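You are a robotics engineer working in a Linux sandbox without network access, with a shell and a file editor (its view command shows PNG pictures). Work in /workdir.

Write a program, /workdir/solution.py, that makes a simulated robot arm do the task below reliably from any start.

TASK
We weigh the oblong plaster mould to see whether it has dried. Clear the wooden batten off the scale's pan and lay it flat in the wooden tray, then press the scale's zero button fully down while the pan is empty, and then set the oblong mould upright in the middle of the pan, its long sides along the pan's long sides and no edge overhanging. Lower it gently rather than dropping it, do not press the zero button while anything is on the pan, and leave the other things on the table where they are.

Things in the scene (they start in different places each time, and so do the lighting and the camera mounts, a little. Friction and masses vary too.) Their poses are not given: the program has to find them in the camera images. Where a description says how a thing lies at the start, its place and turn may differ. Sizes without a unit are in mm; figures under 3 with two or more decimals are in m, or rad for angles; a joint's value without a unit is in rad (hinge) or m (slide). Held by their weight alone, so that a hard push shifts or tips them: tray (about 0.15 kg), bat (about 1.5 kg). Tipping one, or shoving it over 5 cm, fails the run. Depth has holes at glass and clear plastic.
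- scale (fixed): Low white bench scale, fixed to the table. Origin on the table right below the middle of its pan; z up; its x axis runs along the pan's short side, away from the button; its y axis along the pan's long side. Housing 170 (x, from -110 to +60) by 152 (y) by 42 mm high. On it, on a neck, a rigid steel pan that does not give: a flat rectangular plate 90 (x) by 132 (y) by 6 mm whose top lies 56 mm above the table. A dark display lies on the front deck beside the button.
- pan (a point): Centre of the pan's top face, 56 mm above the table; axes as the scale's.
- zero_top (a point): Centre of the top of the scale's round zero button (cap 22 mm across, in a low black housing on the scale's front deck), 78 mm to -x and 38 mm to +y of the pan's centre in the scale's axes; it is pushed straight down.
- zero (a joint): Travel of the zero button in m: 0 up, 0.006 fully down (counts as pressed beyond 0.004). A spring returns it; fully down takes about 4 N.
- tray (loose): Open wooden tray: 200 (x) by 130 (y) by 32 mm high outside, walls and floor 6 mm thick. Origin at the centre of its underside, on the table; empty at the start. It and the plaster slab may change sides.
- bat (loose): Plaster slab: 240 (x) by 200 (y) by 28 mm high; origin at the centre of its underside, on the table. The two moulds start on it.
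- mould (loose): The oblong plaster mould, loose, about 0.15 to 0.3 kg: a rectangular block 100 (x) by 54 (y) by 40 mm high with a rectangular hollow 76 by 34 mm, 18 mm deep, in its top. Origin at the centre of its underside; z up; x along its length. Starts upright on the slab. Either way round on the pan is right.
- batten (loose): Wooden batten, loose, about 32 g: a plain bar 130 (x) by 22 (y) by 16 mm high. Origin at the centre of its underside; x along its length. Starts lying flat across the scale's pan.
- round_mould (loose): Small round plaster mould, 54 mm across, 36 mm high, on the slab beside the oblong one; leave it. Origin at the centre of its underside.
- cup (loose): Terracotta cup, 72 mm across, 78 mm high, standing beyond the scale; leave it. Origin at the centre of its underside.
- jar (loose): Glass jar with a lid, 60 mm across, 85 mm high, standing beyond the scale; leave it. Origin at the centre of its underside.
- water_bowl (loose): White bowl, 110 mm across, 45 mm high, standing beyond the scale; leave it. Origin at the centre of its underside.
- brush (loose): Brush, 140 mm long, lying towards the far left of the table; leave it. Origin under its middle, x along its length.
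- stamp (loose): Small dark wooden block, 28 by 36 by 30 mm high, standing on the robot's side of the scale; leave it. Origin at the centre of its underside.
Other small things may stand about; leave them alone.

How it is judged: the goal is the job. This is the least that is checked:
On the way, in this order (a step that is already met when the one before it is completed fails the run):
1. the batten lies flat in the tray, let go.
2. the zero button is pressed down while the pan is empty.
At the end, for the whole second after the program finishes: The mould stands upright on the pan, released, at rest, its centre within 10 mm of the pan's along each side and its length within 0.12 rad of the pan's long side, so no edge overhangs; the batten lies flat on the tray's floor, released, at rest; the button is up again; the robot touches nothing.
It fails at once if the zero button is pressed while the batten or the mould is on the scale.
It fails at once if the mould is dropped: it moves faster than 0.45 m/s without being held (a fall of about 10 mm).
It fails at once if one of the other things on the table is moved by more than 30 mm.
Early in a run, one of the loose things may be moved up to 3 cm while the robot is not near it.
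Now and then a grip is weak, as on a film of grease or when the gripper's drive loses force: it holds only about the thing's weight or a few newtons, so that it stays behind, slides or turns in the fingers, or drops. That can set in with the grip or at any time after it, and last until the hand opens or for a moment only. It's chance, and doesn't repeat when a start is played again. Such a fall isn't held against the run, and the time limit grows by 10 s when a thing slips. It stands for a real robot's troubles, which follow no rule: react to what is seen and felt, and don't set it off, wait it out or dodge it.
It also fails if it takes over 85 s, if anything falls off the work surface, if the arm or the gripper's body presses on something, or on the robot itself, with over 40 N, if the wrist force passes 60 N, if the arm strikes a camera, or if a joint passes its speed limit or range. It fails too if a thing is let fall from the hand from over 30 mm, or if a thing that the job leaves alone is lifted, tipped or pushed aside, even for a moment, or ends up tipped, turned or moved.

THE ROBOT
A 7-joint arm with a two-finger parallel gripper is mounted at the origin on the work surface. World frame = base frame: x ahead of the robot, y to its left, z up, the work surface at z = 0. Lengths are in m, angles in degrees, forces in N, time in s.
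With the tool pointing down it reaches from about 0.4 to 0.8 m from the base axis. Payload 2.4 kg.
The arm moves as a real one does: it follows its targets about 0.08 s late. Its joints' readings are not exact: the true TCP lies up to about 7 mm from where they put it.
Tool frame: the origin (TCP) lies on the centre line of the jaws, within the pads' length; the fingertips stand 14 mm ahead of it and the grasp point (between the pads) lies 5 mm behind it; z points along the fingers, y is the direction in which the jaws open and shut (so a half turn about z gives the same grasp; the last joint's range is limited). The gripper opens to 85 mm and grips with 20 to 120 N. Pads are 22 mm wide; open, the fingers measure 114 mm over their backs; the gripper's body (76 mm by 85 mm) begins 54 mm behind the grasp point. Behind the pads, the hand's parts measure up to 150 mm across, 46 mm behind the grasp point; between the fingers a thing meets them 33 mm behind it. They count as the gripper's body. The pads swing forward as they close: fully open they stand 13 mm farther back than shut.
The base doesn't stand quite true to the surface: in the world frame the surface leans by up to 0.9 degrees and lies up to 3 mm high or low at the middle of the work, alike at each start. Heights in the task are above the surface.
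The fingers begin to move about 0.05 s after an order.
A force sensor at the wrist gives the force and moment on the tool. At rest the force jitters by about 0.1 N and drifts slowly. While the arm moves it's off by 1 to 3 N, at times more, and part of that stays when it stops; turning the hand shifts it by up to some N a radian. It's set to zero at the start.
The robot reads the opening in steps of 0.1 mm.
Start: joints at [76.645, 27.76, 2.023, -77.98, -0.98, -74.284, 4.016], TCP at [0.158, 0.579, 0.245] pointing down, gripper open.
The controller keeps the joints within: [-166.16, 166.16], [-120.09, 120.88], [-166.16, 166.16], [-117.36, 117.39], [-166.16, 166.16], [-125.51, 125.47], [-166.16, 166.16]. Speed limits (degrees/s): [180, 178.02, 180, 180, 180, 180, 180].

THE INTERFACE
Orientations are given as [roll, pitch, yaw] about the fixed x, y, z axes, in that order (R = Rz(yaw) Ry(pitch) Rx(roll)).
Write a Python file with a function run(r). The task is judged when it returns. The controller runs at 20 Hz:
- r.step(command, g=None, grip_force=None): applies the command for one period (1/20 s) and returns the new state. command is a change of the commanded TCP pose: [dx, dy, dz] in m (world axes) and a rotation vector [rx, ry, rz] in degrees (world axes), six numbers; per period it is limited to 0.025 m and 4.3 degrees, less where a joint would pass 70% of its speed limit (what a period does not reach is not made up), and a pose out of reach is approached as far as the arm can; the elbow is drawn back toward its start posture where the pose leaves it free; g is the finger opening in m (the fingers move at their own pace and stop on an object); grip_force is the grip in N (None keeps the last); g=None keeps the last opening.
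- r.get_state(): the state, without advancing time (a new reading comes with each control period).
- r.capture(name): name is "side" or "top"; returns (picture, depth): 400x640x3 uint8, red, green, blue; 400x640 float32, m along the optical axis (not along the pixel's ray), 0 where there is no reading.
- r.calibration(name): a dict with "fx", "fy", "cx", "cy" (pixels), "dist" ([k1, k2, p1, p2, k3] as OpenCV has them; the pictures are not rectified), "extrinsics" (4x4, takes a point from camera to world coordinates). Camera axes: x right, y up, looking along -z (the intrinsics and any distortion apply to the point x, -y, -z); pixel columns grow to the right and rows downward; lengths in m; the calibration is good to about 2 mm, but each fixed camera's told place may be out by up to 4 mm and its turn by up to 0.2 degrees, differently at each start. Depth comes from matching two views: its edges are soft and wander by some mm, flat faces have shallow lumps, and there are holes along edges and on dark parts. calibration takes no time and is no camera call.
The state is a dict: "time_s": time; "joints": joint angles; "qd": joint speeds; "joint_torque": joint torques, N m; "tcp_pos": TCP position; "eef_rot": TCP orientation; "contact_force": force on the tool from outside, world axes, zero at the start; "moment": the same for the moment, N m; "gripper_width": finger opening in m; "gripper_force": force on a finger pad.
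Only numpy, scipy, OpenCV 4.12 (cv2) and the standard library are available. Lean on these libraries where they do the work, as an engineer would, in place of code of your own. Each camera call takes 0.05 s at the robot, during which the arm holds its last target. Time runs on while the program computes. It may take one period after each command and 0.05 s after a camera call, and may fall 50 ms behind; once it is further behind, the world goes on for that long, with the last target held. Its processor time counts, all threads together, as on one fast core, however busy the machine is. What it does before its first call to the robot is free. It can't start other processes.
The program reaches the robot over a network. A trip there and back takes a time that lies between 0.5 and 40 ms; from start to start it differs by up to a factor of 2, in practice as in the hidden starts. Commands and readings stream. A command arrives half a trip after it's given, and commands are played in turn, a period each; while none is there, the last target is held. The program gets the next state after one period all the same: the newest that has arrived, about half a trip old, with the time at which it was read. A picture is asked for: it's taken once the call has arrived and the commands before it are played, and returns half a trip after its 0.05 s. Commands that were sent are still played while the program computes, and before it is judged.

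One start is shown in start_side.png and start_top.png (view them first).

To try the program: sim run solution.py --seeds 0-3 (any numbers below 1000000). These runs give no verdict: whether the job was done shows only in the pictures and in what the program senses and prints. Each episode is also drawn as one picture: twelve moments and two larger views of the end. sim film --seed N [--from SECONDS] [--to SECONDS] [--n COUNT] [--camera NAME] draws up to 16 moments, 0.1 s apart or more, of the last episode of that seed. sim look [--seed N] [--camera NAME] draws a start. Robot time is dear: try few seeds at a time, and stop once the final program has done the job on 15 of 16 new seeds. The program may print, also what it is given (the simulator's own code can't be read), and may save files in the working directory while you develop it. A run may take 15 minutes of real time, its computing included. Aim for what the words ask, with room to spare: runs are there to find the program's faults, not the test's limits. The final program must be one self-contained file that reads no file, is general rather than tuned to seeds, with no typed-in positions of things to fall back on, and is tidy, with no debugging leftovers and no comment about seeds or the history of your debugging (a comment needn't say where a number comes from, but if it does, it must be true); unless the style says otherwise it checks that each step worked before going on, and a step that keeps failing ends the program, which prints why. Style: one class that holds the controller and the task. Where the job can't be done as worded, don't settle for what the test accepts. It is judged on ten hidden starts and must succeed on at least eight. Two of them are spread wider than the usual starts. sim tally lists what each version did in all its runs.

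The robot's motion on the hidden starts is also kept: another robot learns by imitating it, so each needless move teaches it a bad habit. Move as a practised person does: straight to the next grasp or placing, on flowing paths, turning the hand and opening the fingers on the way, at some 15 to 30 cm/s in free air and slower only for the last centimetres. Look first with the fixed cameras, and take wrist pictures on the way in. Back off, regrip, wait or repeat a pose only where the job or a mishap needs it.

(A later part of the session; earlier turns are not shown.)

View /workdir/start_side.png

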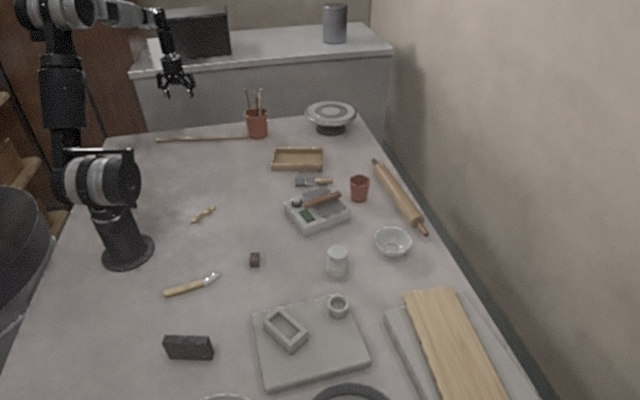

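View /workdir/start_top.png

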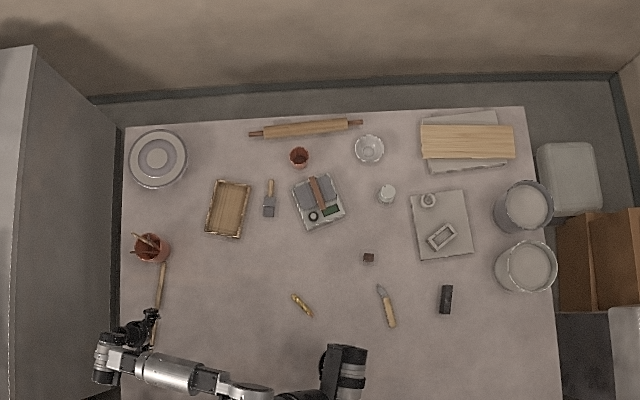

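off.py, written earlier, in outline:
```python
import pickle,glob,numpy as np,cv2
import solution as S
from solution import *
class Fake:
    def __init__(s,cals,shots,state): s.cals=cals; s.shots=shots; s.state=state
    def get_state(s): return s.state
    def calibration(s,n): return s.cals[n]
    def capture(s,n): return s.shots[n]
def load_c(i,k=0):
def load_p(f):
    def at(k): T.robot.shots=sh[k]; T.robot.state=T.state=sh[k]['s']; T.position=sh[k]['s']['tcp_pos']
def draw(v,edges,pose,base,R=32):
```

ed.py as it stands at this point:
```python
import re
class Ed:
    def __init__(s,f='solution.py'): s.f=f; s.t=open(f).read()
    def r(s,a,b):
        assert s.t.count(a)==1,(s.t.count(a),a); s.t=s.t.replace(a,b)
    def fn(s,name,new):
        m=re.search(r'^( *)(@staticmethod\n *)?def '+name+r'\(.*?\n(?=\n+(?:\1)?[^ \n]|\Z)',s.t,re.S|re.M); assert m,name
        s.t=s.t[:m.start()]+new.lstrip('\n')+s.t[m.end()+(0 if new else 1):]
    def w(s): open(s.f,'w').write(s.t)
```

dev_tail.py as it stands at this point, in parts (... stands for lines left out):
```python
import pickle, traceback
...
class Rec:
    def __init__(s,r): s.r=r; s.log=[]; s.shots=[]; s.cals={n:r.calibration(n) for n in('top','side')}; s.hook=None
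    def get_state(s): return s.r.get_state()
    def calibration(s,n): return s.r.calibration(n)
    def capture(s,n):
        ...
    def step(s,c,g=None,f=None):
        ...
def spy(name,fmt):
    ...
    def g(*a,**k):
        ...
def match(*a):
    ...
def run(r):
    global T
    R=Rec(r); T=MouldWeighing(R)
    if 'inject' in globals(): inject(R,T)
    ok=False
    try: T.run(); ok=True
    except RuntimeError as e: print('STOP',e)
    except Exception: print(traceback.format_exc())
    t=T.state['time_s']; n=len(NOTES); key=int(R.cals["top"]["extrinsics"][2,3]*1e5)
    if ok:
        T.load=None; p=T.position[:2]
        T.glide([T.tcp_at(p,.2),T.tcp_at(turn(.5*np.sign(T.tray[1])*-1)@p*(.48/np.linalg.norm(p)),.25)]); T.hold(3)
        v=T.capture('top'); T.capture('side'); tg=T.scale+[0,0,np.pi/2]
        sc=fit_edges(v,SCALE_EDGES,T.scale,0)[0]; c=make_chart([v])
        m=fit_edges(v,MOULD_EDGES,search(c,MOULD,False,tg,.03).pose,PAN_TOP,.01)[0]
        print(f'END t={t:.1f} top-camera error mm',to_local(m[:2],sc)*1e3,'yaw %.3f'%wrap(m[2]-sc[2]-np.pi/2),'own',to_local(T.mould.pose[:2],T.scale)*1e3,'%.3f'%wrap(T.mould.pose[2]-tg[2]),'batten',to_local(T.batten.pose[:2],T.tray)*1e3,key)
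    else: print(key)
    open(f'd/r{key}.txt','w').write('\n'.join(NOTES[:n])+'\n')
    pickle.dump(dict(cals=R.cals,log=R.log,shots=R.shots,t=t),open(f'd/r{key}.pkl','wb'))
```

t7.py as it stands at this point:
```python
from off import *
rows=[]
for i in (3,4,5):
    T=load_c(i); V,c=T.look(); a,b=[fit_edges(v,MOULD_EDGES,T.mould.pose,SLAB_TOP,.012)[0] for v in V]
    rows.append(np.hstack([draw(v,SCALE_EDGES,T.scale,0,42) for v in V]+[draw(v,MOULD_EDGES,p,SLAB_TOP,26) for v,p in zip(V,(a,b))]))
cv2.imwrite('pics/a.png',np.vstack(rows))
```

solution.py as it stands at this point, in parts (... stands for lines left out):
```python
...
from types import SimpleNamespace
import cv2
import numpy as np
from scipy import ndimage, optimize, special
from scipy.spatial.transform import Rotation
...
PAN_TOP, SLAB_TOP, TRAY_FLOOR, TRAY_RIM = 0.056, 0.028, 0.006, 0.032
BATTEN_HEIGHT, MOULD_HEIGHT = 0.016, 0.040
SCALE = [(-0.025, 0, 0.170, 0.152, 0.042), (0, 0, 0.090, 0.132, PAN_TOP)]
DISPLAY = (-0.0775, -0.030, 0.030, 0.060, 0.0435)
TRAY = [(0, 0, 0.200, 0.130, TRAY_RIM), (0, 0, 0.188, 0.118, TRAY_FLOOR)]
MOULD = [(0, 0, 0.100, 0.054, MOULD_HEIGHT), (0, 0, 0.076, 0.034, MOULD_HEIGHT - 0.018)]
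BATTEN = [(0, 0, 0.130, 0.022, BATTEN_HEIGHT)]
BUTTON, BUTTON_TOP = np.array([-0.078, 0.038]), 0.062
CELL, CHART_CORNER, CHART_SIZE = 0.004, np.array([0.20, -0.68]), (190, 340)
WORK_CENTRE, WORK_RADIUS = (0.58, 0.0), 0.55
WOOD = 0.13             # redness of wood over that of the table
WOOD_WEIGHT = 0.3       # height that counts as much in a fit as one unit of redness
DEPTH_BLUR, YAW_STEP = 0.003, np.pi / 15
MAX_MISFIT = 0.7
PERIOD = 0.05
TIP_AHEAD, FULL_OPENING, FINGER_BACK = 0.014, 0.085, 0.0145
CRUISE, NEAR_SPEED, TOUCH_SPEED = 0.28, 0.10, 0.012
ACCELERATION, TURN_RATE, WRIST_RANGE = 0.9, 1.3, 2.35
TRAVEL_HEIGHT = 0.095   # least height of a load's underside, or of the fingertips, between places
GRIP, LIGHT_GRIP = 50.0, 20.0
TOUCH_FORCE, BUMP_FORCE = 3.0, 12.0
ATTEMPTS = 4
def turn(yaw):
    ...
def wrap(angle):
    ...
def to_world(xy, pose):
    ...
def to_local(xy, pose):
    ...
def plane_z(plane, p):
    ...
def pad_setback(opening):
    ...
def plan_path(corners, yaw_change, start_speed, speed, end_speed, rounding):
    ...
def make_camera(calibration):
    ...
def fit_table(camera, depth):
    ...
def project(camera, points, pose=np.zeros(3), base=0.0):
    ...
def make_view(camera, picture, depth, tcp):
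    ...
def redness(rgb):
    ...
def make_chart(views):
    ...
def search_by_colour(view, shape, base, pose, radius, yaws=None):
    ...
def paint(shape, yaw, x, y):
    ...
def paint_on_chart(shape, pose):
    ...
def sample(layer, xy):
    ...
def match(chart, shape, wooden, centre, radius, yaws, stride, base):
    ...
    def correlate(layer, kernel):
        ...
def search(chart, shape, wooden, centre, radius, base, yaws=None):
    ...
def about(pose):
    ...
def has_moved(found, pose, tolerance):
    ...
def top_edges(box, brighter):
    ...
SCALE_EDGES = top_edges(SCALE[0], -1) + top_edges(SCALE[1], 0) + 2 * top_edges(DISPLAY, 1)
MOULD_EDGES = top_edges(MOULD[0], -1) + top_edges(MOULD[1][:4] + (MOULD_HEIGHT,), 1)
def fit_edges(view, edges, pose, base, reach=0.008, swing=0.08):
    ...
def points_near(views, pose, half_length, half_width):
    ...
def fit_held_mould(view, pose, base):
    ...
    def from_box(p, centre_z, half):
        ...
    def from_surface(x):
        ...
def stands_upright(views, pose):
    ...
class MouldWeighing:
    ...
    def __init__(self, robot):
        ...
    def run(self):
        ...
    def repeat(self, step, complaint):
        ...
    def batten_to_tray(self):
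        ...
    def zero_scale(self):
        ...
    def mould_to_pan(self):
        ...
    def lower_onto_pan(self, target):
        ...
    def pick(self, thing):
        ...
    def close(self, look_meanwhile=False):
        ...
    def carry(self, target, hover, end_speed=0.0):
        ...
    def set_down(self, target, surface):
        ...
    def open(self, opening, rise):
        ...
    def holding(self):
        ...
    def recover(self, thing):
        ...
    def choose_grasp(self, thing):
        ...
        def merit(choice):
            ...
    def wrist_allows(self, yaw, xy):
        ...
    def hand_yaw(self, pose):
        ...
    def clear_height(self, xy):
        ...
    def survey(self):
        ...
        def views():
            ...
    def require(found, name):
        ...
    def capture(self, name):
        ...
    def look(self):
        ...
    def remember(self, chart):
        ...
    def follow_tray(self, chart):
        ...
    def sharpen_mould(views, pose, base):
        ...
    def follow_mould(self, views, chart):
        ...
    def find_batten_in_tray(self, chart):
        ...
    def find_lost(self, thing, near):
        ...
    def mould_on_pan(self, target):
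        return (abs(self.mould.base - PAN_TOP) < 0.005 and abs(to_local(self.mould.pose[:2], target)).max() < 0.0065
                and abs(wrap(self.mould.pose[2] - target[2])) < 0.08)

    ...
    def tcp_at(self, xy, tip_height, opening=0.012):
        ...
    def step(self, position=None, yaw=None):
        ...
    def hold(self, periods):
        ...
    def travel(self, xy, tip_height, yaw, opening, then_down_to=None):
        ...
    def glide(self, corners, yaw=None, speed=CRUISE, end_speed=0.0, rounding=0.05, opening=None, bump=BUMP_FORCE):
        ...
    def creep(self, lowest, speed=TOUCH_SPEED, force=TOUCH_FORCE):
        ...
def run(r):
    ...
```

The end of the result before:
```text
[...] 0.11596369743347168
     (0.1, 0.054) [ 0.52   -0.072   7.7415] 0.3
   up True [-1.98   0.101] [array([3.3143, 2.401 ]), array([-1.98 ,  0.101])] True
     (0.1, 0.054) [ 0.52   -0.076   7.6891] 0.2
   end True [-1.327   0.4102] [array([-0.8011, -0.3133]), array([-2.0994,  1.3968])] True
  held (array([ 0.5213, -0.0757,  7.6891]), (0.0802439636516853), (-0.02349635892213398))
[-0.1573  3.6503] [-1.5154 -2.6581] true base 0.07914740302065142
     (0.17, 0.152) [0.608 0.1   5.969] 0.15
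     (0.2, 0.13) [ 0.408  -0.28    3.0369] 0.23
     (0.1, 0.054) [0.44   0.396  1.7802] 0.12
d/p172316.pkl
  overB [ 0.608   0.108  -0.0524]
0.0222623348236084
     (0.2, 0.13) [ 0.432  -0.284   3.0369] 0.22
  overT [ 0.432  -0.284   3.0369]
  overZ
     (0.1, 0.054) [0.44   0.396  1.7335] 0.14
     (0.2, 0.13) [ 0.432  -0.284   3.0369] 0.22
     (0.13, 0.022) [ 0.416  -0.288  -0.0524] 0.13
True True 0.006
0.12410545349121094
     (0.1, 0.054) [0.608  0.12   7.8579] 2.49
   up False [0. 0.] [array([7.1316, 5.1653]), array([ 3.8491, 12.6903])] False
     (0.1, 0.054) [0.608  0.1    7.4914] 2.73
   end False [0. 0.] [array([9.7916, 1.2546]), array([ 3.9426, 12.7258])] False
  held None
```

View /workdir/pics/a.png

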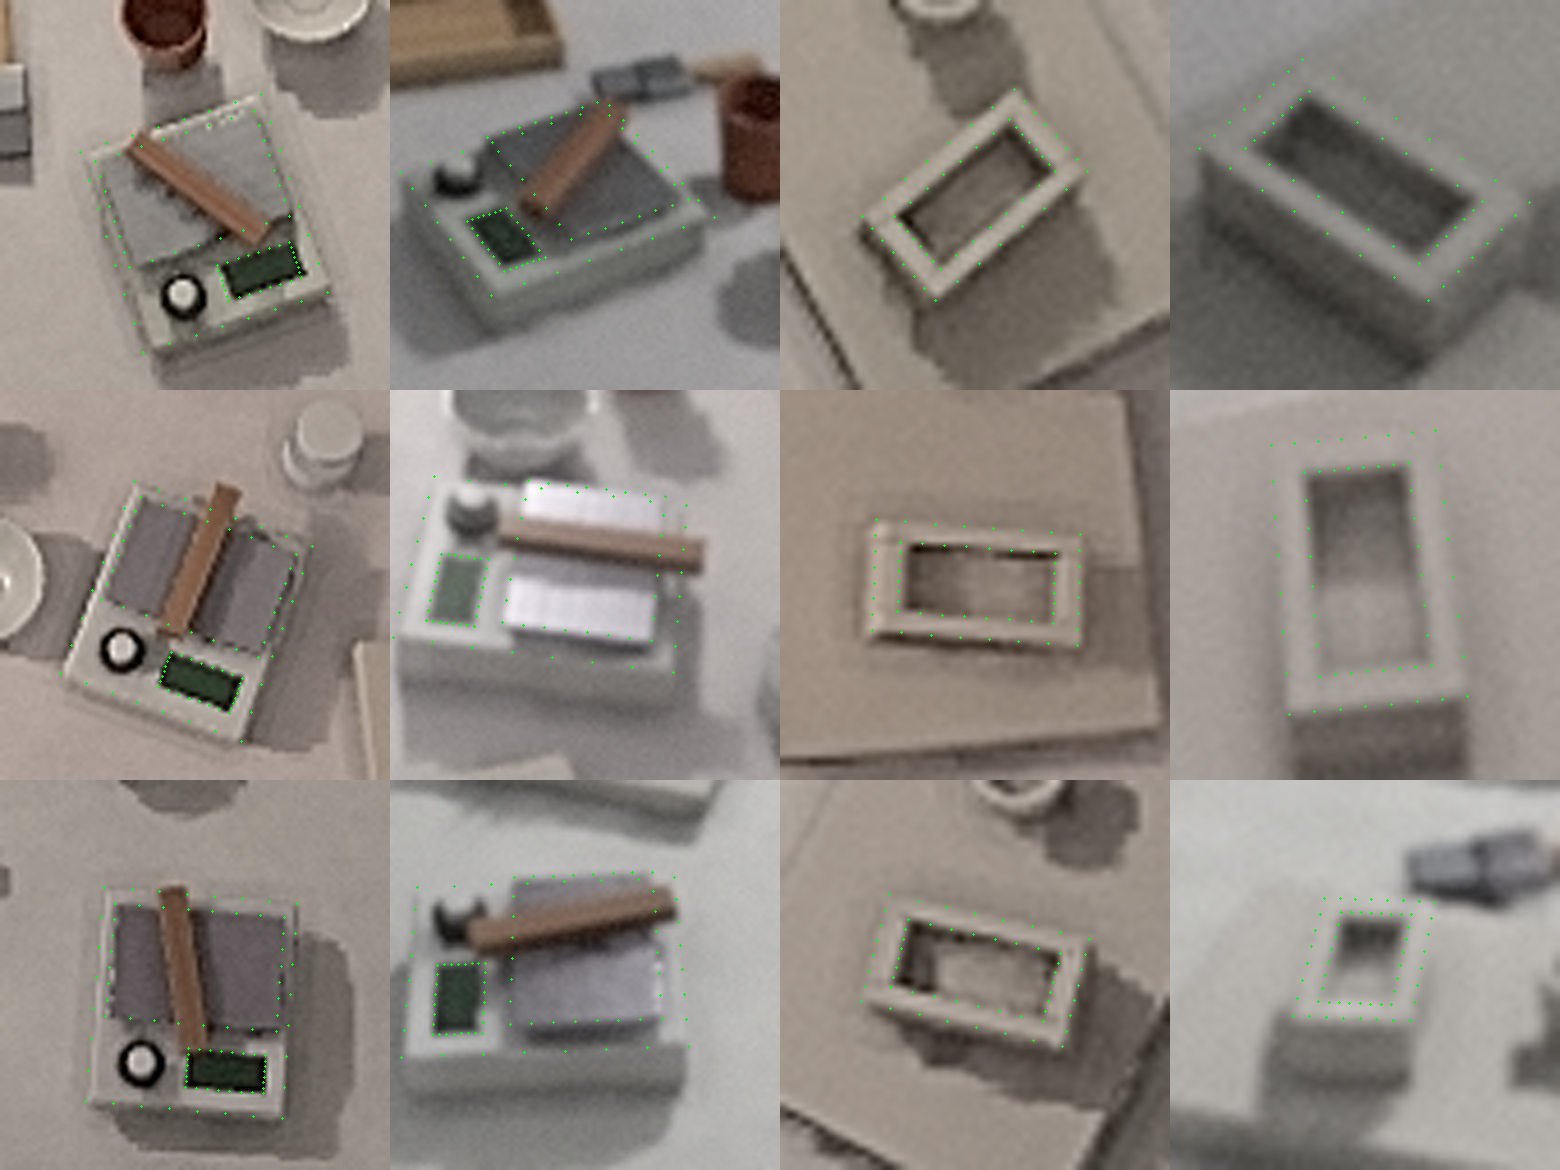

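```bash
cd /workdir; cat > t8.py <<'E'
from off import *
def ring(r,z,b):
    p=[np.array([*(BUTTON+r*turn(a)[:,0]),z]) for a in np.arange(8)*np.pi/4]
    return [(p[k-1],p[k],b) for k in range(8)]
cap=ring(.0118,.062,-1); D=top_edges(DISPLAY,1)
for i in range(8):
    T=load_c(i); V,c=T.look(); s=''
    for v in V:
      for nm,E,sw in (('cap',cap,0),('disp',D,0),('pan',top_edges(SCALE[1],0),0),('all',top_edges(SCALE[0],0)+top_edges(SCALE[1],0)+3*D+cap,.04)):
        if nm=='cap' and v is V[1]: continue
        p=fit_edges(v,E,T.scale,0,.006,sw)[0]; s+=f' {nm} {(to_local(p[:2],T.scale)*1e3).round(1)}'+(f'{p[2]-T.scale[2]:.3f} |' if sw else '')
    print(i,s)
E
python3 t8.py
```

```text
0  cap [-0.1 -2. ] disp [ 1.8 -0.1] pan [-0.   0.9] all [0.3 0. ]0.013 | disp [0. 1.] pan [0. 0.] all [-0.6  2.7]0.019 |
1  cap [-0.5 -1.2] disp [0.1 0.9] pan [0. 0.] all [0. 0.]0.000 | disp [0.8 0. ] pan [-0.  -1.3] all [-0.4  0.4]0.010 |
2  cap [-0.2 -2. ] disp [0. 0.] pan [-0.  -1.8] all [-0.3 -0.4]0.007 | disp [0. 0.] pan [-0.8 -1.2] all [0. 0.]0.000 |
3  cap [-1.6 -6.1] disp [ 0.  -3.6] pan [ 1.8 -5.5] all [-0.2 -4.6]0.011 | disp [-0.9  3.4] pan [-1.9 -0. ] all [-1.1  1.3]0.006 |
4  cap [ 0.4 -1.2] disp [0.9 0.9] pan [-0.   0.9] all [0. 0.]0.000 | disp [-0.1 -1. ] pan [-0.7 -1.1] all [0. 0.]0.000 |
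5  cap [-0.9 -2.4] disp [-0.  -0.8] pan [-0.  -0.9] all [-0.  -0.9]0.000 | disp [-1.4  0. ] pan [-4.2 -1.1] all [-1.5  1.4]0.019 |
6  cap [-0.5 -3.6] disp [ 0.9 -1.7] pan [0.9 0. ] all [0.3 0.3]0.029 | disp [-1.4  2. ] pan [1.4 1. ] all [-1.2  2.9]0.011 |
7  cap [-0.5 -3.5] disp [ 0.9 -0.9] pan [-0.   0.9] all [0.2 0.2]0.016 | disp [-0.8  2.6] pan [ 1. -0.] all [-1.1  3.2]0.014 |
```

```bash
cd /workdir; python3 - <<'E'
from ed import Ed
e=Ed()
e.r("(-0.0775, -0.030, 0.030","(-0.077, -0.029, 0.030")
e.r("count double.\nSCALE_EDGES = top_edges(SCALE[0], -1) + top_edges(SCALE[1], 0) + 2 *","count threefold.\nSCALE_EDGES = top_edges(SCALE[0], 0) + top_edges(SCALE[1], 0) + 3 *")
e.r("found = search(SimpleNamespace(height=np.float32(above)","found = search(SimpleNamespace(height=np.float32(above)")
e.r("self.batten_laid = within and","self.batten_laid = found.misfit < 0.55 and within and")
e.w()
E
python3 t6.py | grep side-top; rm d/r*; cat solution.py dev_tail.py > dev.py; sim run dev.py --seeds 0,3,5,6; tail -n 40 d/r*.txt
```

```text
  mould side-top [ 0.   -0.75 -3.  ] empty tray: False
  mould side-top [ 1.65  0.6  15.  ] empty tray: False
  mould side-top [-0.3   0.45  3.  ] empty tray: False
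  mould side-top [ 2.25  0.9  -4.  ] empty tray: False
  mould side-top [ 0.   -3.45  1.  ] empty tray: False
  mould side-top [1.5  1.95 5.  ] empty tray: False
  mould side-top [-0.15 -0.6  16.  ] empty tray: False
  mould side-top [ 1.2  0.3 -9. ] empty tray: False
seed 0: stopped at 21.85 s: the program stopped with an error, or used up its computing time (21.85 s, 0.47 s of it while the program computed)
  peaks (forces smoothed over 0.04 s; joint_speed as a share of its limit): {'wrist_N': 16.45, 'joint_speed': 0.48}
  printed:
    Traceback (most recent call last):
      File "/workdir/dev.py", line 854, in run
        m=fit_edges(v,MOULD_EDGES,search(c,MOULD,False,tg,.03).pose,PAN_TOP,.01)[0]
                                  ~~~~~~^^^^^^^^^^^^^^^^^^^^^^
    TypeError: search() missing 1 required positional argument: 'base'
seed 3: ran (17.0 s, 0.74 s of it while the program computed)
  peaks (forces smoothed over 0.04 s; joint_speed as a share of its limit): {'wrist_N': 12.18, 'joint_speed': 0.36}
  printed:
    STOP the batten cannot be seen lying where it could be picked up as it should be
    173622
seed 5: stopped at 19.91 s: the program stopped with an error, or used up its computing time (19.91 s, 0.5 s of it while the program computed)
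  peaks (forces smoothed over 0.04 s; joint_speed as a share of its limit): {'wrist_N': 20.38, 'joint_speed': 0.23}
  printed:
    Traceback (most recent call last):
      File "/workdir/dev.py", line 854, in run
        m=fit_edges(v,MOULD_EDGES,search(c,MOULD,False,tg,.03).pose,PAN_TOP,.01)[0]
                                  ~~~~~~^^^^^^^^^^^^^^^^^^^^^^
    TypeError: search() missing 1 required positional argument: 'base'
seed 6: stopped at 20.65 s: the program stopped with an error, or used up its computing time (20.65 s, 0.5 s of it while the program computed)
  peaks (forces smoothed over 0.04 s; joint_speed as a share of its limit): {'wrist_N': 21.69, 'joint_speed': 0.45}
  printed:
    Traceback (most recent call last):
      File "/workdir/dev.py", line 854, in run
        m=fit_edges(v,MOULD_EDGES,search(c,MOULD,False,tg,.03).pose,PAN_TOP,.01)[0]
                                  ~~~~~~^^^^^^^^^^^^^^^^^^^^^^
    TypeError: search() missing 1 required positional argument: 'base'
seed 0 drawn, picture: /workdir/pics/film_18_0.png
seed 3 drawn, picture: /workdir/pics/film_18_3.png
seed 5 drawn, picture: /workdir/pics/film_18_5.png
seed 6 drawn, picture: /workdir/pics/film_18_6.png
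4 run
0.0 scale [ 0.632 -0.08   0.052] mis 0.16
0.0   edges top [ 0.625 -0.077  0.055] sight 1.00 b0.0000
0.0   edges side [ 0.626 -0.077  0.045] sight 0.98 b0.0000
0.0 tray [0.412 0.376 0.052] mis 0.42
0.0 outline0.13 [ 0.636 -0.088  0.576] mis 0.20
0.0 mould [ 0.5   -0.356  2.409] mis 0.14
0.0   edges top [ 0.497 -0.357  2.41 ] sight 1.00 b0.0280
0.0   edges side [ 0.497 -0.357  2.41 ] sight 1.00 b0.0280
3.9 outline0.14 [ 0.676 -0.052  0.838] mis 0.65
5.3 tray [0.432 0.368 0.   ] mis 0.43
13.2 mould [ 0.5   -0.356  2.462] mis 0.11
13.2   edges top [ 0.497 -0.358  2.41 ] sight 1.00 b0.0280
13.2   edges side [ 0.497 -0.357  2.409] sight 1.00 b0.0280
13.2 tray [0.432 0.372 0.052] mis 0.50
13.2 batten [0.4   0.368 0.   ] mis 0.74
13.2 outline0.14 [ 0.564 -0.076  0.   ] mis 1.74
14.2 tray [0.432 0.372 0.052] mis 0.50
14.2 batten [0.396 0.368 0.   ] mis 0.93
14.2 batten [0.62  0.032 0.105] mis 1.16
14.2 batten [0.396 0.34  0.314] mis 1.09
15.6 tray [0.432 0.372 0.052] mis 0.57
15.6 batten [0.4   0.372 0.   ] mis 0.79
15.6 batten [ 0.548 -0.092  1.676] mis 1.33
15.6 batten [0.396 0.34  0.314] mis 1.08
```

View /workdir/pics/film_18_3.png

```bash
cd /workdir; sed -i 's/tg,.03).pose/tg,.03,PAN_TOP).pose/' dev_tail.py; cat >> off.py <<'E'
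def load_r(key):
    d=pickle.load(open(f'd/r{key}.pkl','rb')); sh=d['shots']
    T=MouldWeighing(Fake(d['cals'],{n:x for n,x,_ in sh[:2]},sh[0][2])); T.survey()
    def at(*ks):
        for k in ks: T.robot.shots[sh[k][0]]=sh[k][1]
        T.robot.state=T.state=sh[k][2]; T.position=T.state['tcp_pos']
    print([(k,n,round(s['time_s'],1)) for k,(n,_,s) in enumerate(sh)])
    return T,at,d
E
cat > t9.py <<'E'
from off import *
T,at,d=load_r(173622)
at(2); v=T.capture('side'); E=top_edges(BATTEN[0],0)
a=draw(v,E,T.batten.pose,PAN_TOP,40)
v.picture=np.dstack([redness(v.picture)*800+60]*3)*(~v.robot[...,None]); v.picture=v.picture.astype(np.float32)
b=draw(v,E,T.batten.pose,PAN_TOP,40)
at(5,6); V,c=T.look()
cv2.imwrite('pics/a.png',np.vstack([np.hstack([a,b]+[draw(v,[],T.tray,0,45) for v in V]),cv2.resize(show(c,T.tray),(1560,780))]))
E
python3 t9.py
```

View /workdir/pics/a.png

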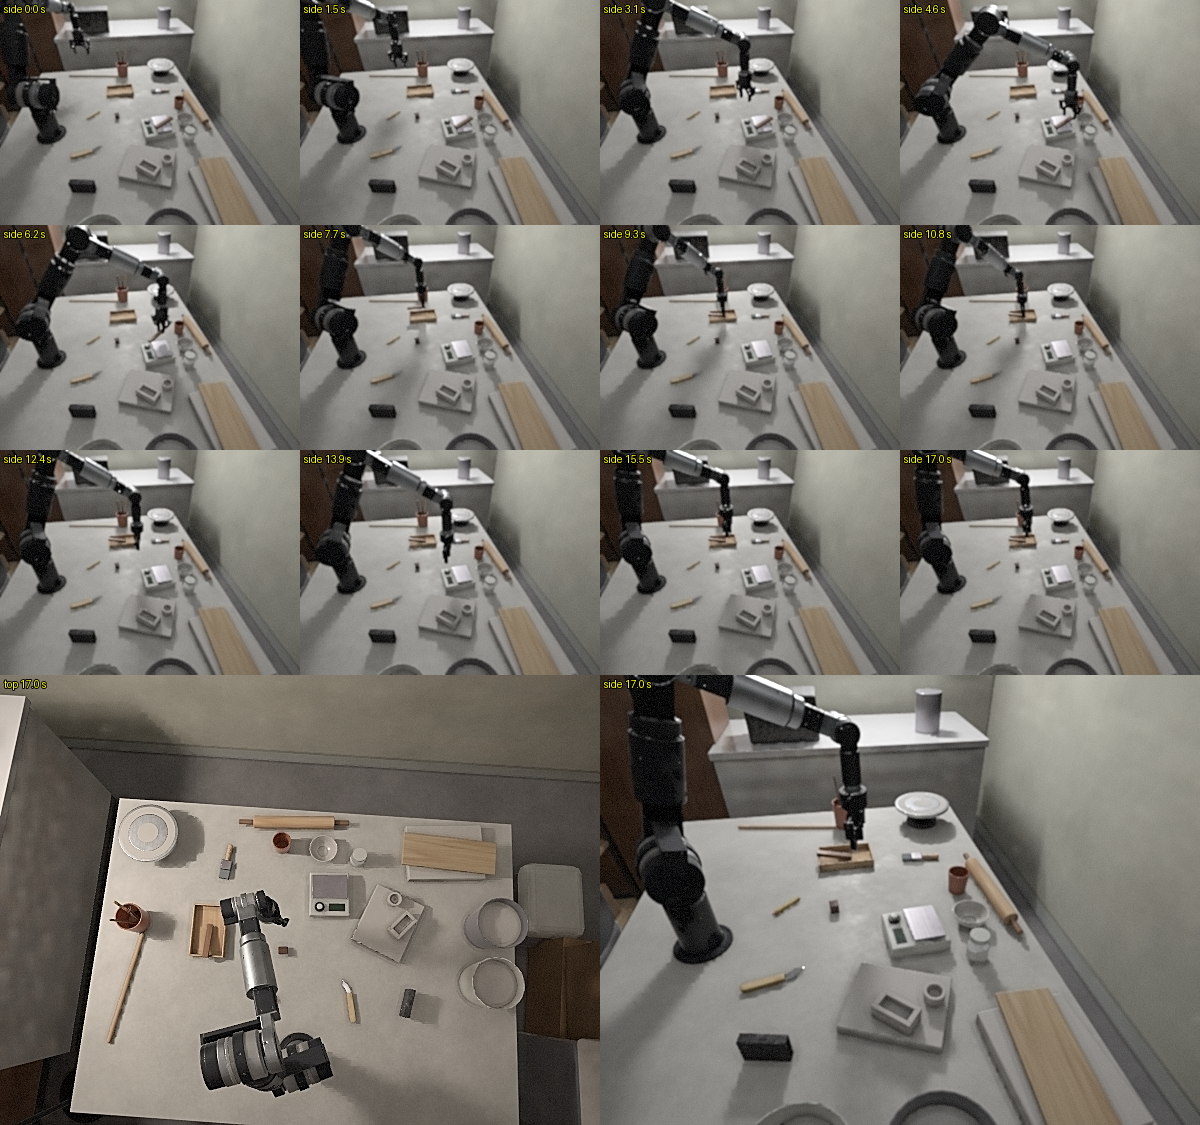

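```text
[(0, 'top', 0.1), (1, 'side', 0.2), (2, 'side', 3.9), (3, 'top', 5.2), (4, 'side', 5.3), (5, 'top', 13.2), (6, 'side', 13.2), (7, 'top', 14.1), (8, 'side', 14.2), (9, 'top', 15.5), (10, 'side', 15.6)]
```

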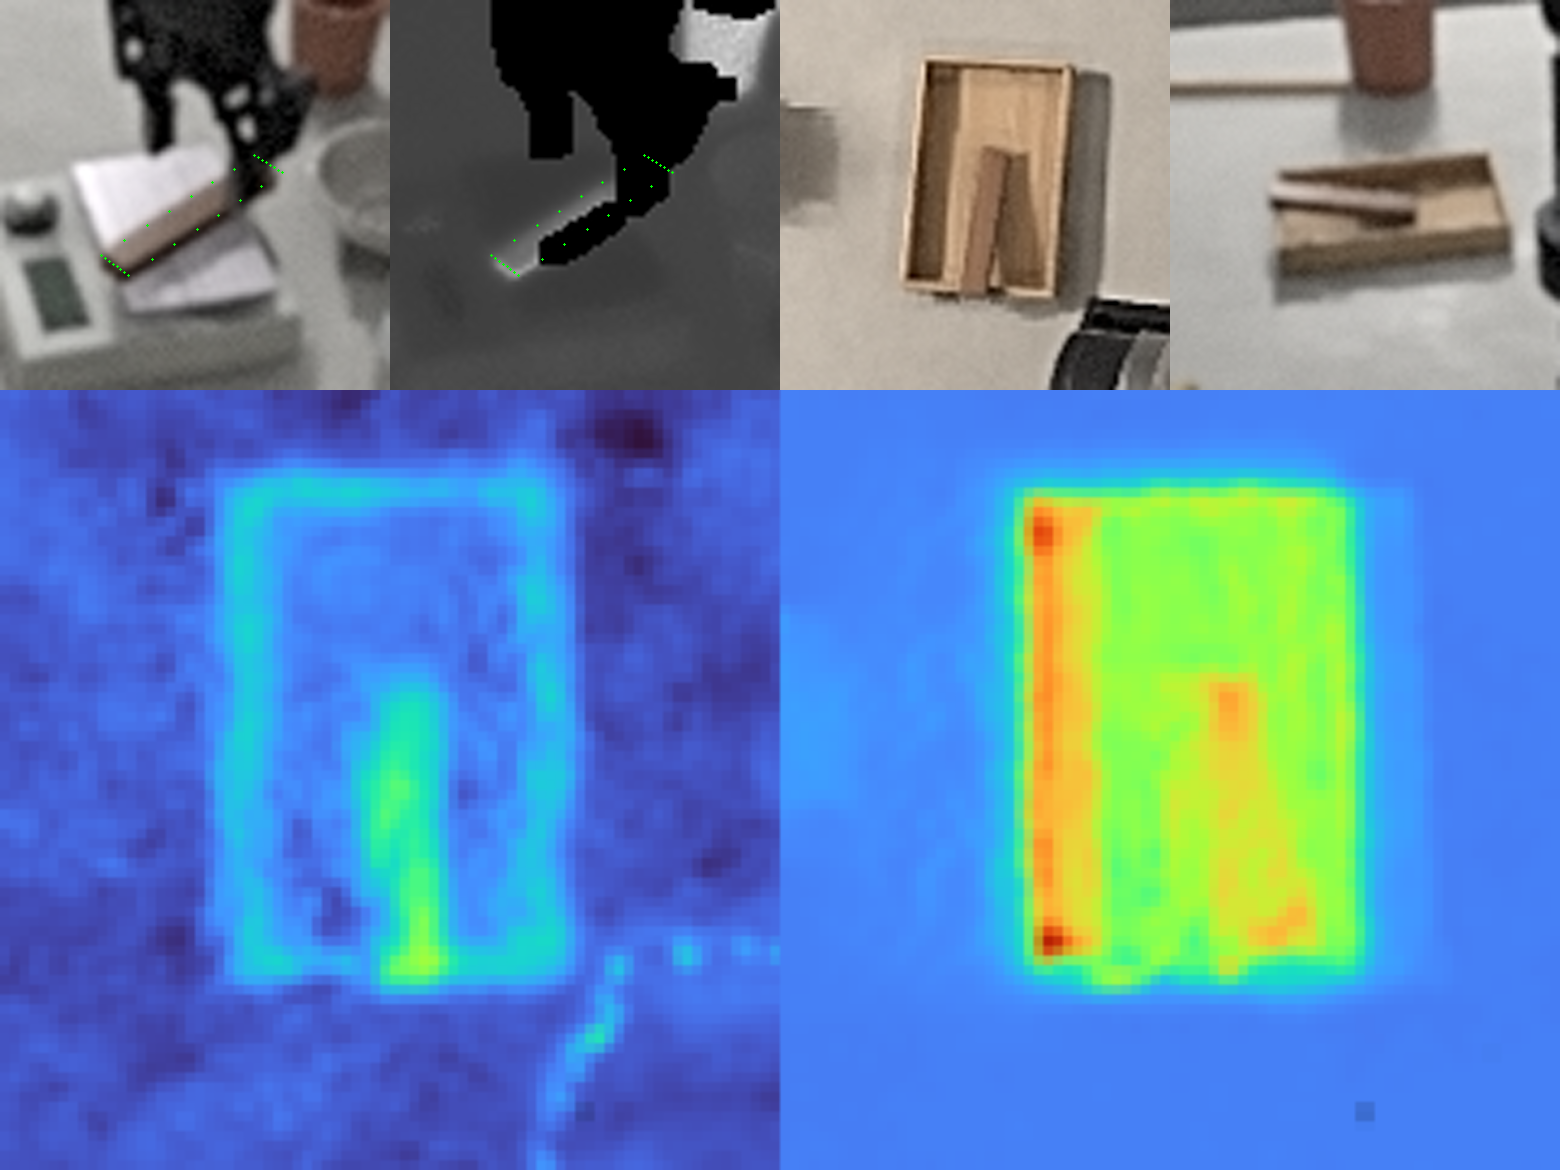

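```bash
cd /workdir; python3 - <<'E'
from ed import Ed
e=Ed()
e.fn("pick",'''
    def pick(self, thing):
        """Come down over a thing and close the fingers on it."""
        if thing is self.batten:
            self.look_on_the_way_in()
        xy, opening = self.choose_grasp(thing)
        width, top, tips = thing.shape[0][3], thing.base + thing.shape[0][4], thing.base + thing.tip_height
        if thing is self.mould:
            self.travel(xy, top + 0.005, self.hand_yaw(thing.pose), opening, NEAR_SPEED)
            blocked = self.glide([self.tcp_at(xy, tips, width)], speed=NEAR_SPEED, bump=TOUCH_FORCE + 2)
        else:
            # The pads swing forward as they close, so feel for the support with them open and then rise by as much.
            self.travel(xy, top + 0.015, self.hand_yaw(thing.pose), opening, NEAR_SPEED)
            blocked = self.glide([self.tcp_at(xy, tips + 0.005, opening)], speed=NEAR_SPEED, end_speed=0.015,
                                 bump=TOUCH_FORCE + 2)
            touched = blocked or self.creep(self.tcp_at(xy, tips, opening)[2], 0.015)
            self.step(self.position + [0, 0, pad_setback(opening) - pad_setback(width) + (0.002 if touched else 0)])
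        if blocked:
            return f"the fingers met something on the way to the {thing.name}"
        self.load = SimpleNamespace(thing=thing, opening=opening, askew=False, width=0.0,
                                    offset=to_local(thing.pose[:2], np.array([*xy, self.yaw])) * [1, 0],
                                    hang=self.position[2] - plane_z(self.table, xy) - thing.base)
        return self.close(look_meanwhile=thing is self.batten)

    def look_on_the_way_in(self):
        """On a long way to the batten, check its place just before the arm hides it from above."""
        batten = self.batten
        back = self.position[:2] - batten.pose[:2]
        if np.linalg.norm(back) < 0.3:
            return
        station = batten.pose[:2] + 0.14 * back / np.linalg.norm(back)
        if self.glide([self.tcp_at(station, self.clear_height(batten.pose[:2]) + 0.03)], self.hand_yaw(batten.pose),
                      end_speed=LOOK_SPEED, opening=batten.opening):
            raise RuntimeError("the hand met something on its way")
        found = search_by_colour(self.capture("top"), BATTEN, batten.base, batten.pose, 0.04, about(batten.pose))
        if found.misfit < MAX_MISFIT - 0.1:
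            batten.pose = batten.remembered = found.pose
''')
e.fn("travel",'''
    def travel(self, xy, tip_height, yaw, opening, end_speed=0.0):
        """Take the empty hand over to xy in one arc, turning it and setting the fingers on the way."""
        corners = [self.tcp_at(xy, tip_height)]
        if np.linalg.norm(xy - self.position[:2]) > 0.04:
            height = max(self.clear_height(xy) + 0.015, tip_height + 0.04)
            corners = [np.maximum(self.position, self.tcp_at(self.position[:2], height)), self.tcp_at(xy, height)] + corners
        else:
            corners.insert(0, np.maximum(corners[0], self.tcp_at(xy, tip_height + 0.015)))
        if self.glide(corners, yaw, end_speed=end_speed, opening=opening):
            raise RuntimeError("the hand met something on its way")
''')
e.r("corners.insert(0, np.maximum(corners[0], self.tcp_at(xy, tip_height + 0.015)))","corners.insert(0, self.tcp_at(xy, tip_height + 0.015))")
e.r("CRUISE, NEAR_SPEED, TOUCH_SPEED = 0.28, 0.10, 0.012","CRUISE, LOOK_SPEED, NEAR_SPEED, TOUCH_SPEED = 0.28, 0.15, 0.10, 0.012")
e.r("self.state, self.speed = self.robot.get_state(), 0.0","self.state, self.speed = self.robot.get_state(), self.speed / 2")
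e.fn("has_moved","")
e.fn("find_batten_in_tray",'''
    def find_batten_in_tray(self, chart):
        """Look for the batten in what stands above the empty tray; tells whether it is there, flat or not."""
        self.follow_tray(chart)
        self.batten_laid = False
        relief, outside = paint_on_chart(TRAY, self.tray)
        middle = (outside < -0.022) & (chart.seen > 0.5)
        if middle.sum() < 200:
            return False
        height = chart.height + TRAY_FLOOR - np.percentile(chart.height[middle], 35)
        above = np.clip(height - relief - 0.010 * (abs(outside + 0.003) < 0.010), 0, BATTEN_HEIGHT) * (outside < 0.05)
        found = search(SimpleNamespace(height=np.float32(above), wood=chart.wood, seen=chart.seen), BATTEN, False,
                       self.tray, 0.08, 0.0)
        spine = to_world(np.linspace((-0.055, 0), (0.055, 0), 21), found.pose)
        if found.misfit > 1.0 or np.median(sample(above, spine)) < 0.4 * BATTEN_HEIGHT:
            return False
        tops = sample(height, spine)
        within = (abs(to_local(spine, self.tray)) < [0.090, 0.055]).all()
        self.batten_laid = within and max(np.median(tops[:6]), np.median(tops[-6:])) < TRAY_FLOOR + BATTEN_HEIGHT + 0.006
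        self.batten.pose = found.pose
        self.batten.base = TRAY_FLOOR if self.batten_laid else max(np.median(tops) - BATTEN_HEIGHT, TRAY_FLOOR)
        return True
''')
e.r("search_by_colour(views[1], BATTEN, PAN_TOP, self.scale, 0.05).misfit < MAX_MISFIT - 0.1","search_by_colour(views[1], BATTEN, PAN_TOP, self.scale, 0.03).misfit < MAX_MISFIT - 0.2")
e.w()
E
cat >> t9.py <<'E'
for k in (5,7,9):
    at(k,k+1); print(T.find_batten_in_tray(T.look()[1]),T.batten_laid,T.batten.pose,T.batten.base)
E
python3 t9.py; python3 t6.py | grep -E "empty|^True|^False|0.13, 0.022"; rm d/r*; cat solution.py dev_tail.py > dev.py; sim run dev.py --seeds 1-4,7,8 | grep -v drawn
```

```text
[(0, 'top', 0.1), (1, 'side', 0.2), (2, 'side', 3.9), (3, 'top', 5.2), (4, 'side', 5.3), (5, 'top', 13.2), (6, 'side', 13.2), (7, 'top', 14.1), (8, 'side', 14.2), (9, 'top', 15.5), (10, 'side', 15.6)]
True False [0.388  0.368  0.0524] 0.01285347
True False [0.388  0.368  0.0524] 0.01401853
True False [0.388  0.368  0.1047] 0.011300983
     (0.13, 0.022) [0.516  0.396  2.8798] 1.11
  mould side-top [ 0.   -0.75 -3.  ] empty tray: False
     (0.13, 0.022) [ 0.492   0.3    -0.1047] 1.02
  mould side-top [ 1.65  0.6  15.  ] empty tray: False
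     (0.13, 0.022) [0.436 0.452 0.   ] 1.06
  mould side-top [-0.3   0.45  3.  ] empty tray: False
     (0.13, 0.022) [0.492  0.448  0.0524] 0.96
  mould side-top [ 2.25  0.9  -4.  ] empty tray: True
     (0.13, 0.022) [0.58  0.468 0.   ] 0.69
  mould side-top [ 0.   -3.45  1.  ] empty tray: True
     (0.13, 0.022) [ 0.484  -0.332   2.9845] 1.31
  mould side-top [1.5  1.95 5.  ] empty tray: False
     (0.13, 0.022) [0.488  0.432  1.0996] 1.35
  mould side-top [-0.15 -0.6  16.  ] empty tray: False
     (0.13, 0.022) [ 0.368  -0.192  -0.1571] 1.1
  mould side-top [ 1.2  0.3 -9. ] empty tray: False
     (0.13, 0.022) [0.464  0.324  2.8798] 0.22
True True 0.006
     (0.13, 0.022) [ 0.472  -0.416   2.9845] 0.57
True False 0.016915167
     (0.13, 0.022) [ 0.416  -0.288  -0.0524] 0.12
True True 0.006
seed 1: ran (21.21 s, 0.61 s of it while the program computed)
  peaks (forces smoothed over 0.04 s; joint_speed as a share of its limit): {'wrist_N': 15.53, 'joint_speed': 0.49}
  printed:
    END t=17.8 top-camera error mm [-3.332 -0.056] yaw 0.016 own [-1.143 -0.276] -0.027 batten [ 3.576 -8.198] 173252
seed 2: ran (22.22 s, 0.57 s of it while the program computed)
  peaks (forces smoothed over 0.04 s; joint_speed as a share of its limit): {'wrist_N': 15.23, 'joint_speed': 0.24}
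  printed:
    END t=18.8 top-camera error mm [-0.044  0.796] yaw -0.002 own [-0.114  0.333] -0.037 batten [-4.576  3.325] 173737
seed 3: ran (22.43 s, 0.54 s of it while the program computed)
  peaks (forces smoothed over 0.04 s; joint_speed as a share of its limit): {'wrist_N': 16.46, 'joint_speed': 0.45}
  printed:
    END t=19.1 top-camera error mm [2.389 0.181] yaw -0.015 own [ 1.695 -1.033] -0.063 batten [ 8. -4.] 173622
seed 4: ran (22.88 s, 0.6 s of it while the program computed)
  peaks (forces smoothed over 0.04 s; joint_speed as a share of its limit): {'wrist_N': 16.79, 'joint_speed': 0.26}
  printed:
    END t=19.3 top-camera error mm [0.746 0.338] yaw 0.003 own [0.616 1.264] -0.001 batten [ 0.209 -3.995] 173430
seed 7: ran (23.63 s, 0.45 s of it while the program computed)
  peaks (forces smoothed over 0.04 s; joint_speed as a share of its limit): {'wrist_N': 17.12, 'joint_speed': 0.24}
  printed:
    END t=20.3 top-camera error mm [ 1.493 -1.65 ] yaw 0.007 own [ 0.808 -3.065] 0.001 batten [3.978 0.418] 171467
seed 8: ran (21.58 s, 0.51 s of it while the program computed)
  peaks (forces smoothed over 0.04 s; joint_speed as a share of its limit): {'wrist_N': 23.43, 'joint_speed': 0.52}
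  printed:
    END t=18.4 top-camera error mm [1.173 0.087] yaw -0.003 own [1.239 0.321] 0.004 batten [ 0.209 -3.995] 172726
6 run
```

```bash
cd /workdir; python3 - <<'E'
from ed import Ed
e=Ed()
e.r("(outside < 0.05)","(outside < 0.012)")
e.r("target[2])) < 0.08","target[2])) < 0.095")
e.w()
E
python3 t6.py | grep -E "empty|^True|^False"
cat > prof.py <<'E'
import pickle,sys,numpy as np,cv2
ims=[]
for key in sys.argv[1:]:
    d=pickle.load(open(f'd/r{key}.pkl','rb')); L=[l for l in d['log'] if l[3]['time_s']<=d['t']]
    t=np.array([l[3]['time_s'] for l in L]); p=np.array([l[3]['tcp_pos'] for l in L]); yaw=np.unwrap(np.radians([l[3]['eef_rot'][2] for l in L]))
    im=np.full((420,1800,3),255,np.uint8); k=1780/max(t[-1],20)
    def pl(y,s,c,o=400): cv2.polylines(im,[np.c_[t*k,o-np.array(y)*s].astype(np.int32)],False,c,1,cv2.LINE_AA)
    for x in range(int(t[-1])+1): cv2.line(im,(int(x*k),0),(int(x*k),420),(225,225,225)); cv2.putText(im,str(x),(int(x*k),415),0,.4,0)
    pl(np.r_[0,np.linalg.norm(np.diff(p,axis=0),axis=1)/np.maximum(np.diff(t),.01)],1000,(0,0,255)); pl(p[:,2],1500,(255,0,0)); pl(yaw,50,(0,160,0),200)
    pl([l[3]['gripper_width'] for l in L],1000,(0,0,0),100); pl([l[3]['contact_force'][2] for l in L],8,(255,0,255),300); pl([l[3]['gripper_force'] for l in L],1,(0,160,255),100)
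    ims.append(im)
cv2.imwrite('pics/a.png',np.vstack(ims))
E
python3 prof.py 173252 171467 172726; cat solution.py dev_tail.py > dev.py; sim run dev.py --seeds 10-21 | grep -vE "drawn|printed"
```

View /workdir/pics/a.png

```text
  mould side-top [ 0.   -0.75 -3.  ] empty tray: False
  mould side-top [ 1.65  0.6  15.  ] empty tray: False
  mould side-top [-0.3   0.45  3.  ] empty tray: False
  mould side-top [ 2.25  0.9  -4.  ] empty tray: False
  mould side-top [ 0.   -3.45  1.  ] empty tray: False
  mould side-top [1.5  1.95 5.  ] empty tray: False
  mould side-top [-0.15 -0.6  16.  ] empty tray: False
  mould side-top [ 1.2  0.3 -9. ] empty tray: False
True True 0.006
True False 0.016915167
True True 0.006
seed 10: ran (20.85 s, 0.57 s of it while the program computed)
  peaks (forces smoothed over 0.04 s; joint_speed as a share of its limit): {'wrist_N': 14.89, 'joint_speed': 0.52}
    END t=17.7 top-camera error mm [1.778 0.415] yaw -0.015 own [0.784 0.48 ] 0.021 batten [ 0.209 -3.995] 174041
seed 11: ran (27.11 s, 0.65 s of it while the program computed)
  peaks (forces smoothed over 0.04 s; joint_speed as a share of its limit): {'wrist_N': 16.91, 'joint_speed': 0.34}
    20.1 s: the mould does not stand in the middle of the pan
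    END t=23.8 top-camera error mm [ 0.348 -0.056] yaw 0.010 own [ 1.158 -1.034] -0.077 batten [-8. -4.] 174149
seed 12: ran (22.38 s, 0.62 s of it while the program computed)
  peaks (forces smoothed over 0.04 s; joint_speed as a share of its limit): {'wrist_N': 23.0, 'joint_speed': 0.55}
    END t=19.2 top-camera error mm [-1.281  1.371] yaw 0.010 own [1.077 0.132] -0.017 batten [-0.209 -3.995] 172407
seed 13: ran (31.48 s, 0.71 s of it while the program computed)
  peaks (forces smoothed over 0.04 s; joint_speed as a share of its limit): {'wrist_N': 16.25, 'joint_speed': 0.23}
    18.9 s: the mould does not stand in the middle of the pan
    22.6 s: the mould does not stand in the middle of the pan
    26.3 s: the mould does not stand in the middle of the pan
    30.1 s: the mould does not stand in the middle of the pan
    STOP the mould could not be set in the middle of the pan: the mould does not stand in the middle of the pan
    173636
seed 14: ran (32.85 s, 0.7 s of it while the program computed)
  peaks (forces smoothed over 0.04 s; joint_speed as a share of its limit): {'wrist_N': 16.06, 'joint_speed': 0.32}
    19.7 s: the mould does not stand in the middle of the pan
    23.6 s: the mould does not stand in the middle of the pan
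    27.5 s: the mould does not stand in the middle of the pan
    31.5 s: the mould does not stand in the middle of the pan
    STOP the mould could not be set in the middle of the pan: the mould does not stand in the middle of the pan
    172820
seed 15: ran (25.58 s, 0.74 s of it while the program computed)
  peaks (forces smoothed over 0.04 s; joint_speed as a share of its limit): {'wrist_N': 15.26, 'joint_speed': 0.32}
    18.4 s: the mould does not stand in the middle of the pan
    END t=22.2 top-camera error mm [-2.137  8.35 ] yaw 0.085 own [0.551 2.874] -0.006 batten [ 3.951 -0.626] 173570
seed 16: ran (30.72 s, 0.67 s of it while the program computed)
  peaks (forces smoothed over 0.04 s; joint_speed as a share of its limit): {'wrist_N': 15.03, 'joint_speed': 0.29}
    17.9 s: the mould does not stand in the middle of the pan
    21.7 s: the mould does not stand in the middle of the pan
    25.5 s: the mould does not stand in the middle of the pan
    29.3 s: the mould does not stand in the middle of the pan
    STOP the mould could not be set in the middle of the pan: the mould does not stand in the middle of the pan
    173206
seed 17: ran (31.57 s, 0.76 s of it while the program computed)
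  peaks (forces smoothed over 0.04 s; joint_speed as a share of its limit): {'wrist_N': 17.82, 'joint_speed': 0.34}
    18.7 s: the mould does not stand in the middle of the pan
    22.6 s: the mould does not stand in the middle of the pan
    26.6 s: the mould does not stand in the middle of the pan
    30.1 s: the mould does not stand in the middle of the pan
    STOP the mould could not be set in the middle of the pan: the mould does not stand in the middle of the pan
    172162
seed 18: ran (21.86 s, 0.48 s of it while the program computed)
  peaks (forces smoothed over 0.04 s; joint_speed as a share of its limit): {'wrist_N': 17.05, 'joint_speed': 0.2}
    END t=18.4 top-camera error mm [0.543 1.496] yaw 0.004 own [-0.417  0.215] 0.005 batten [0.832 3.913] 173412
seed 19: ran (31.75 s, 0.6 s of it while the program computed)
  peaks (forces smoothed over 0.04 s; joint_speed as a share of its limit): {'wrist_N': 17.66, 'joint_speed': 0.27}
    18.9 s: the mould does not stand in the middle of the pan
    22.7 s: the mould does not stand in the middle of the pan
    26.5 s: the mould does not stand in the middle of the pan
    30.4 s: the mould does not stand in the middle of the pan
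    STOP the mould could not be set in the middle of the pan: the mould does not stand in the middle of the pan
    173231
seed 20: ran (30.39 s, 0.67 s of it while the program computed)
  peaks (forces smoothed over 0.04 s; joint_speed as a share of its limit): {'wrist_N': 17.79, 'joint_speed': 0.43}
    17.8 s: the mould does not stand in the middle of the pan
    21.6 s: the mould does not stand in the middle of the pan
    25.3 s: the mould does not stand in the middle of the pan
    29.0 s: the mould does not stand in the middle of the pan
    STOP the mould could not be set in the middle of the pan: the mould does not stand in the middle of the pan
    173600
seed 21: ran (37.19 s, 0.89 s of it while the program computed)
  peaks (forces smoothed over 0.04 s; joint_speed as a share of its limit): {'wrist_N': 25.22, 'joint_speed': 0.3}
    5.1 s: the grip on the batten is weak; gripping again
    7.6 s: the fingers did not close on the batten
    24.8 s: the mould does not stand in the middle of the pan
    28.4 s: the mould does not stand in the middle of the pan
    32.2 s: the mould does not stand in the middle of the pan
    35.8 s: the mould does not stand in the middle of the pan
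    STOP the mould could not be set in the middle of the pan: the mould does not stand in the middle of the pan
    171943
12 run
```

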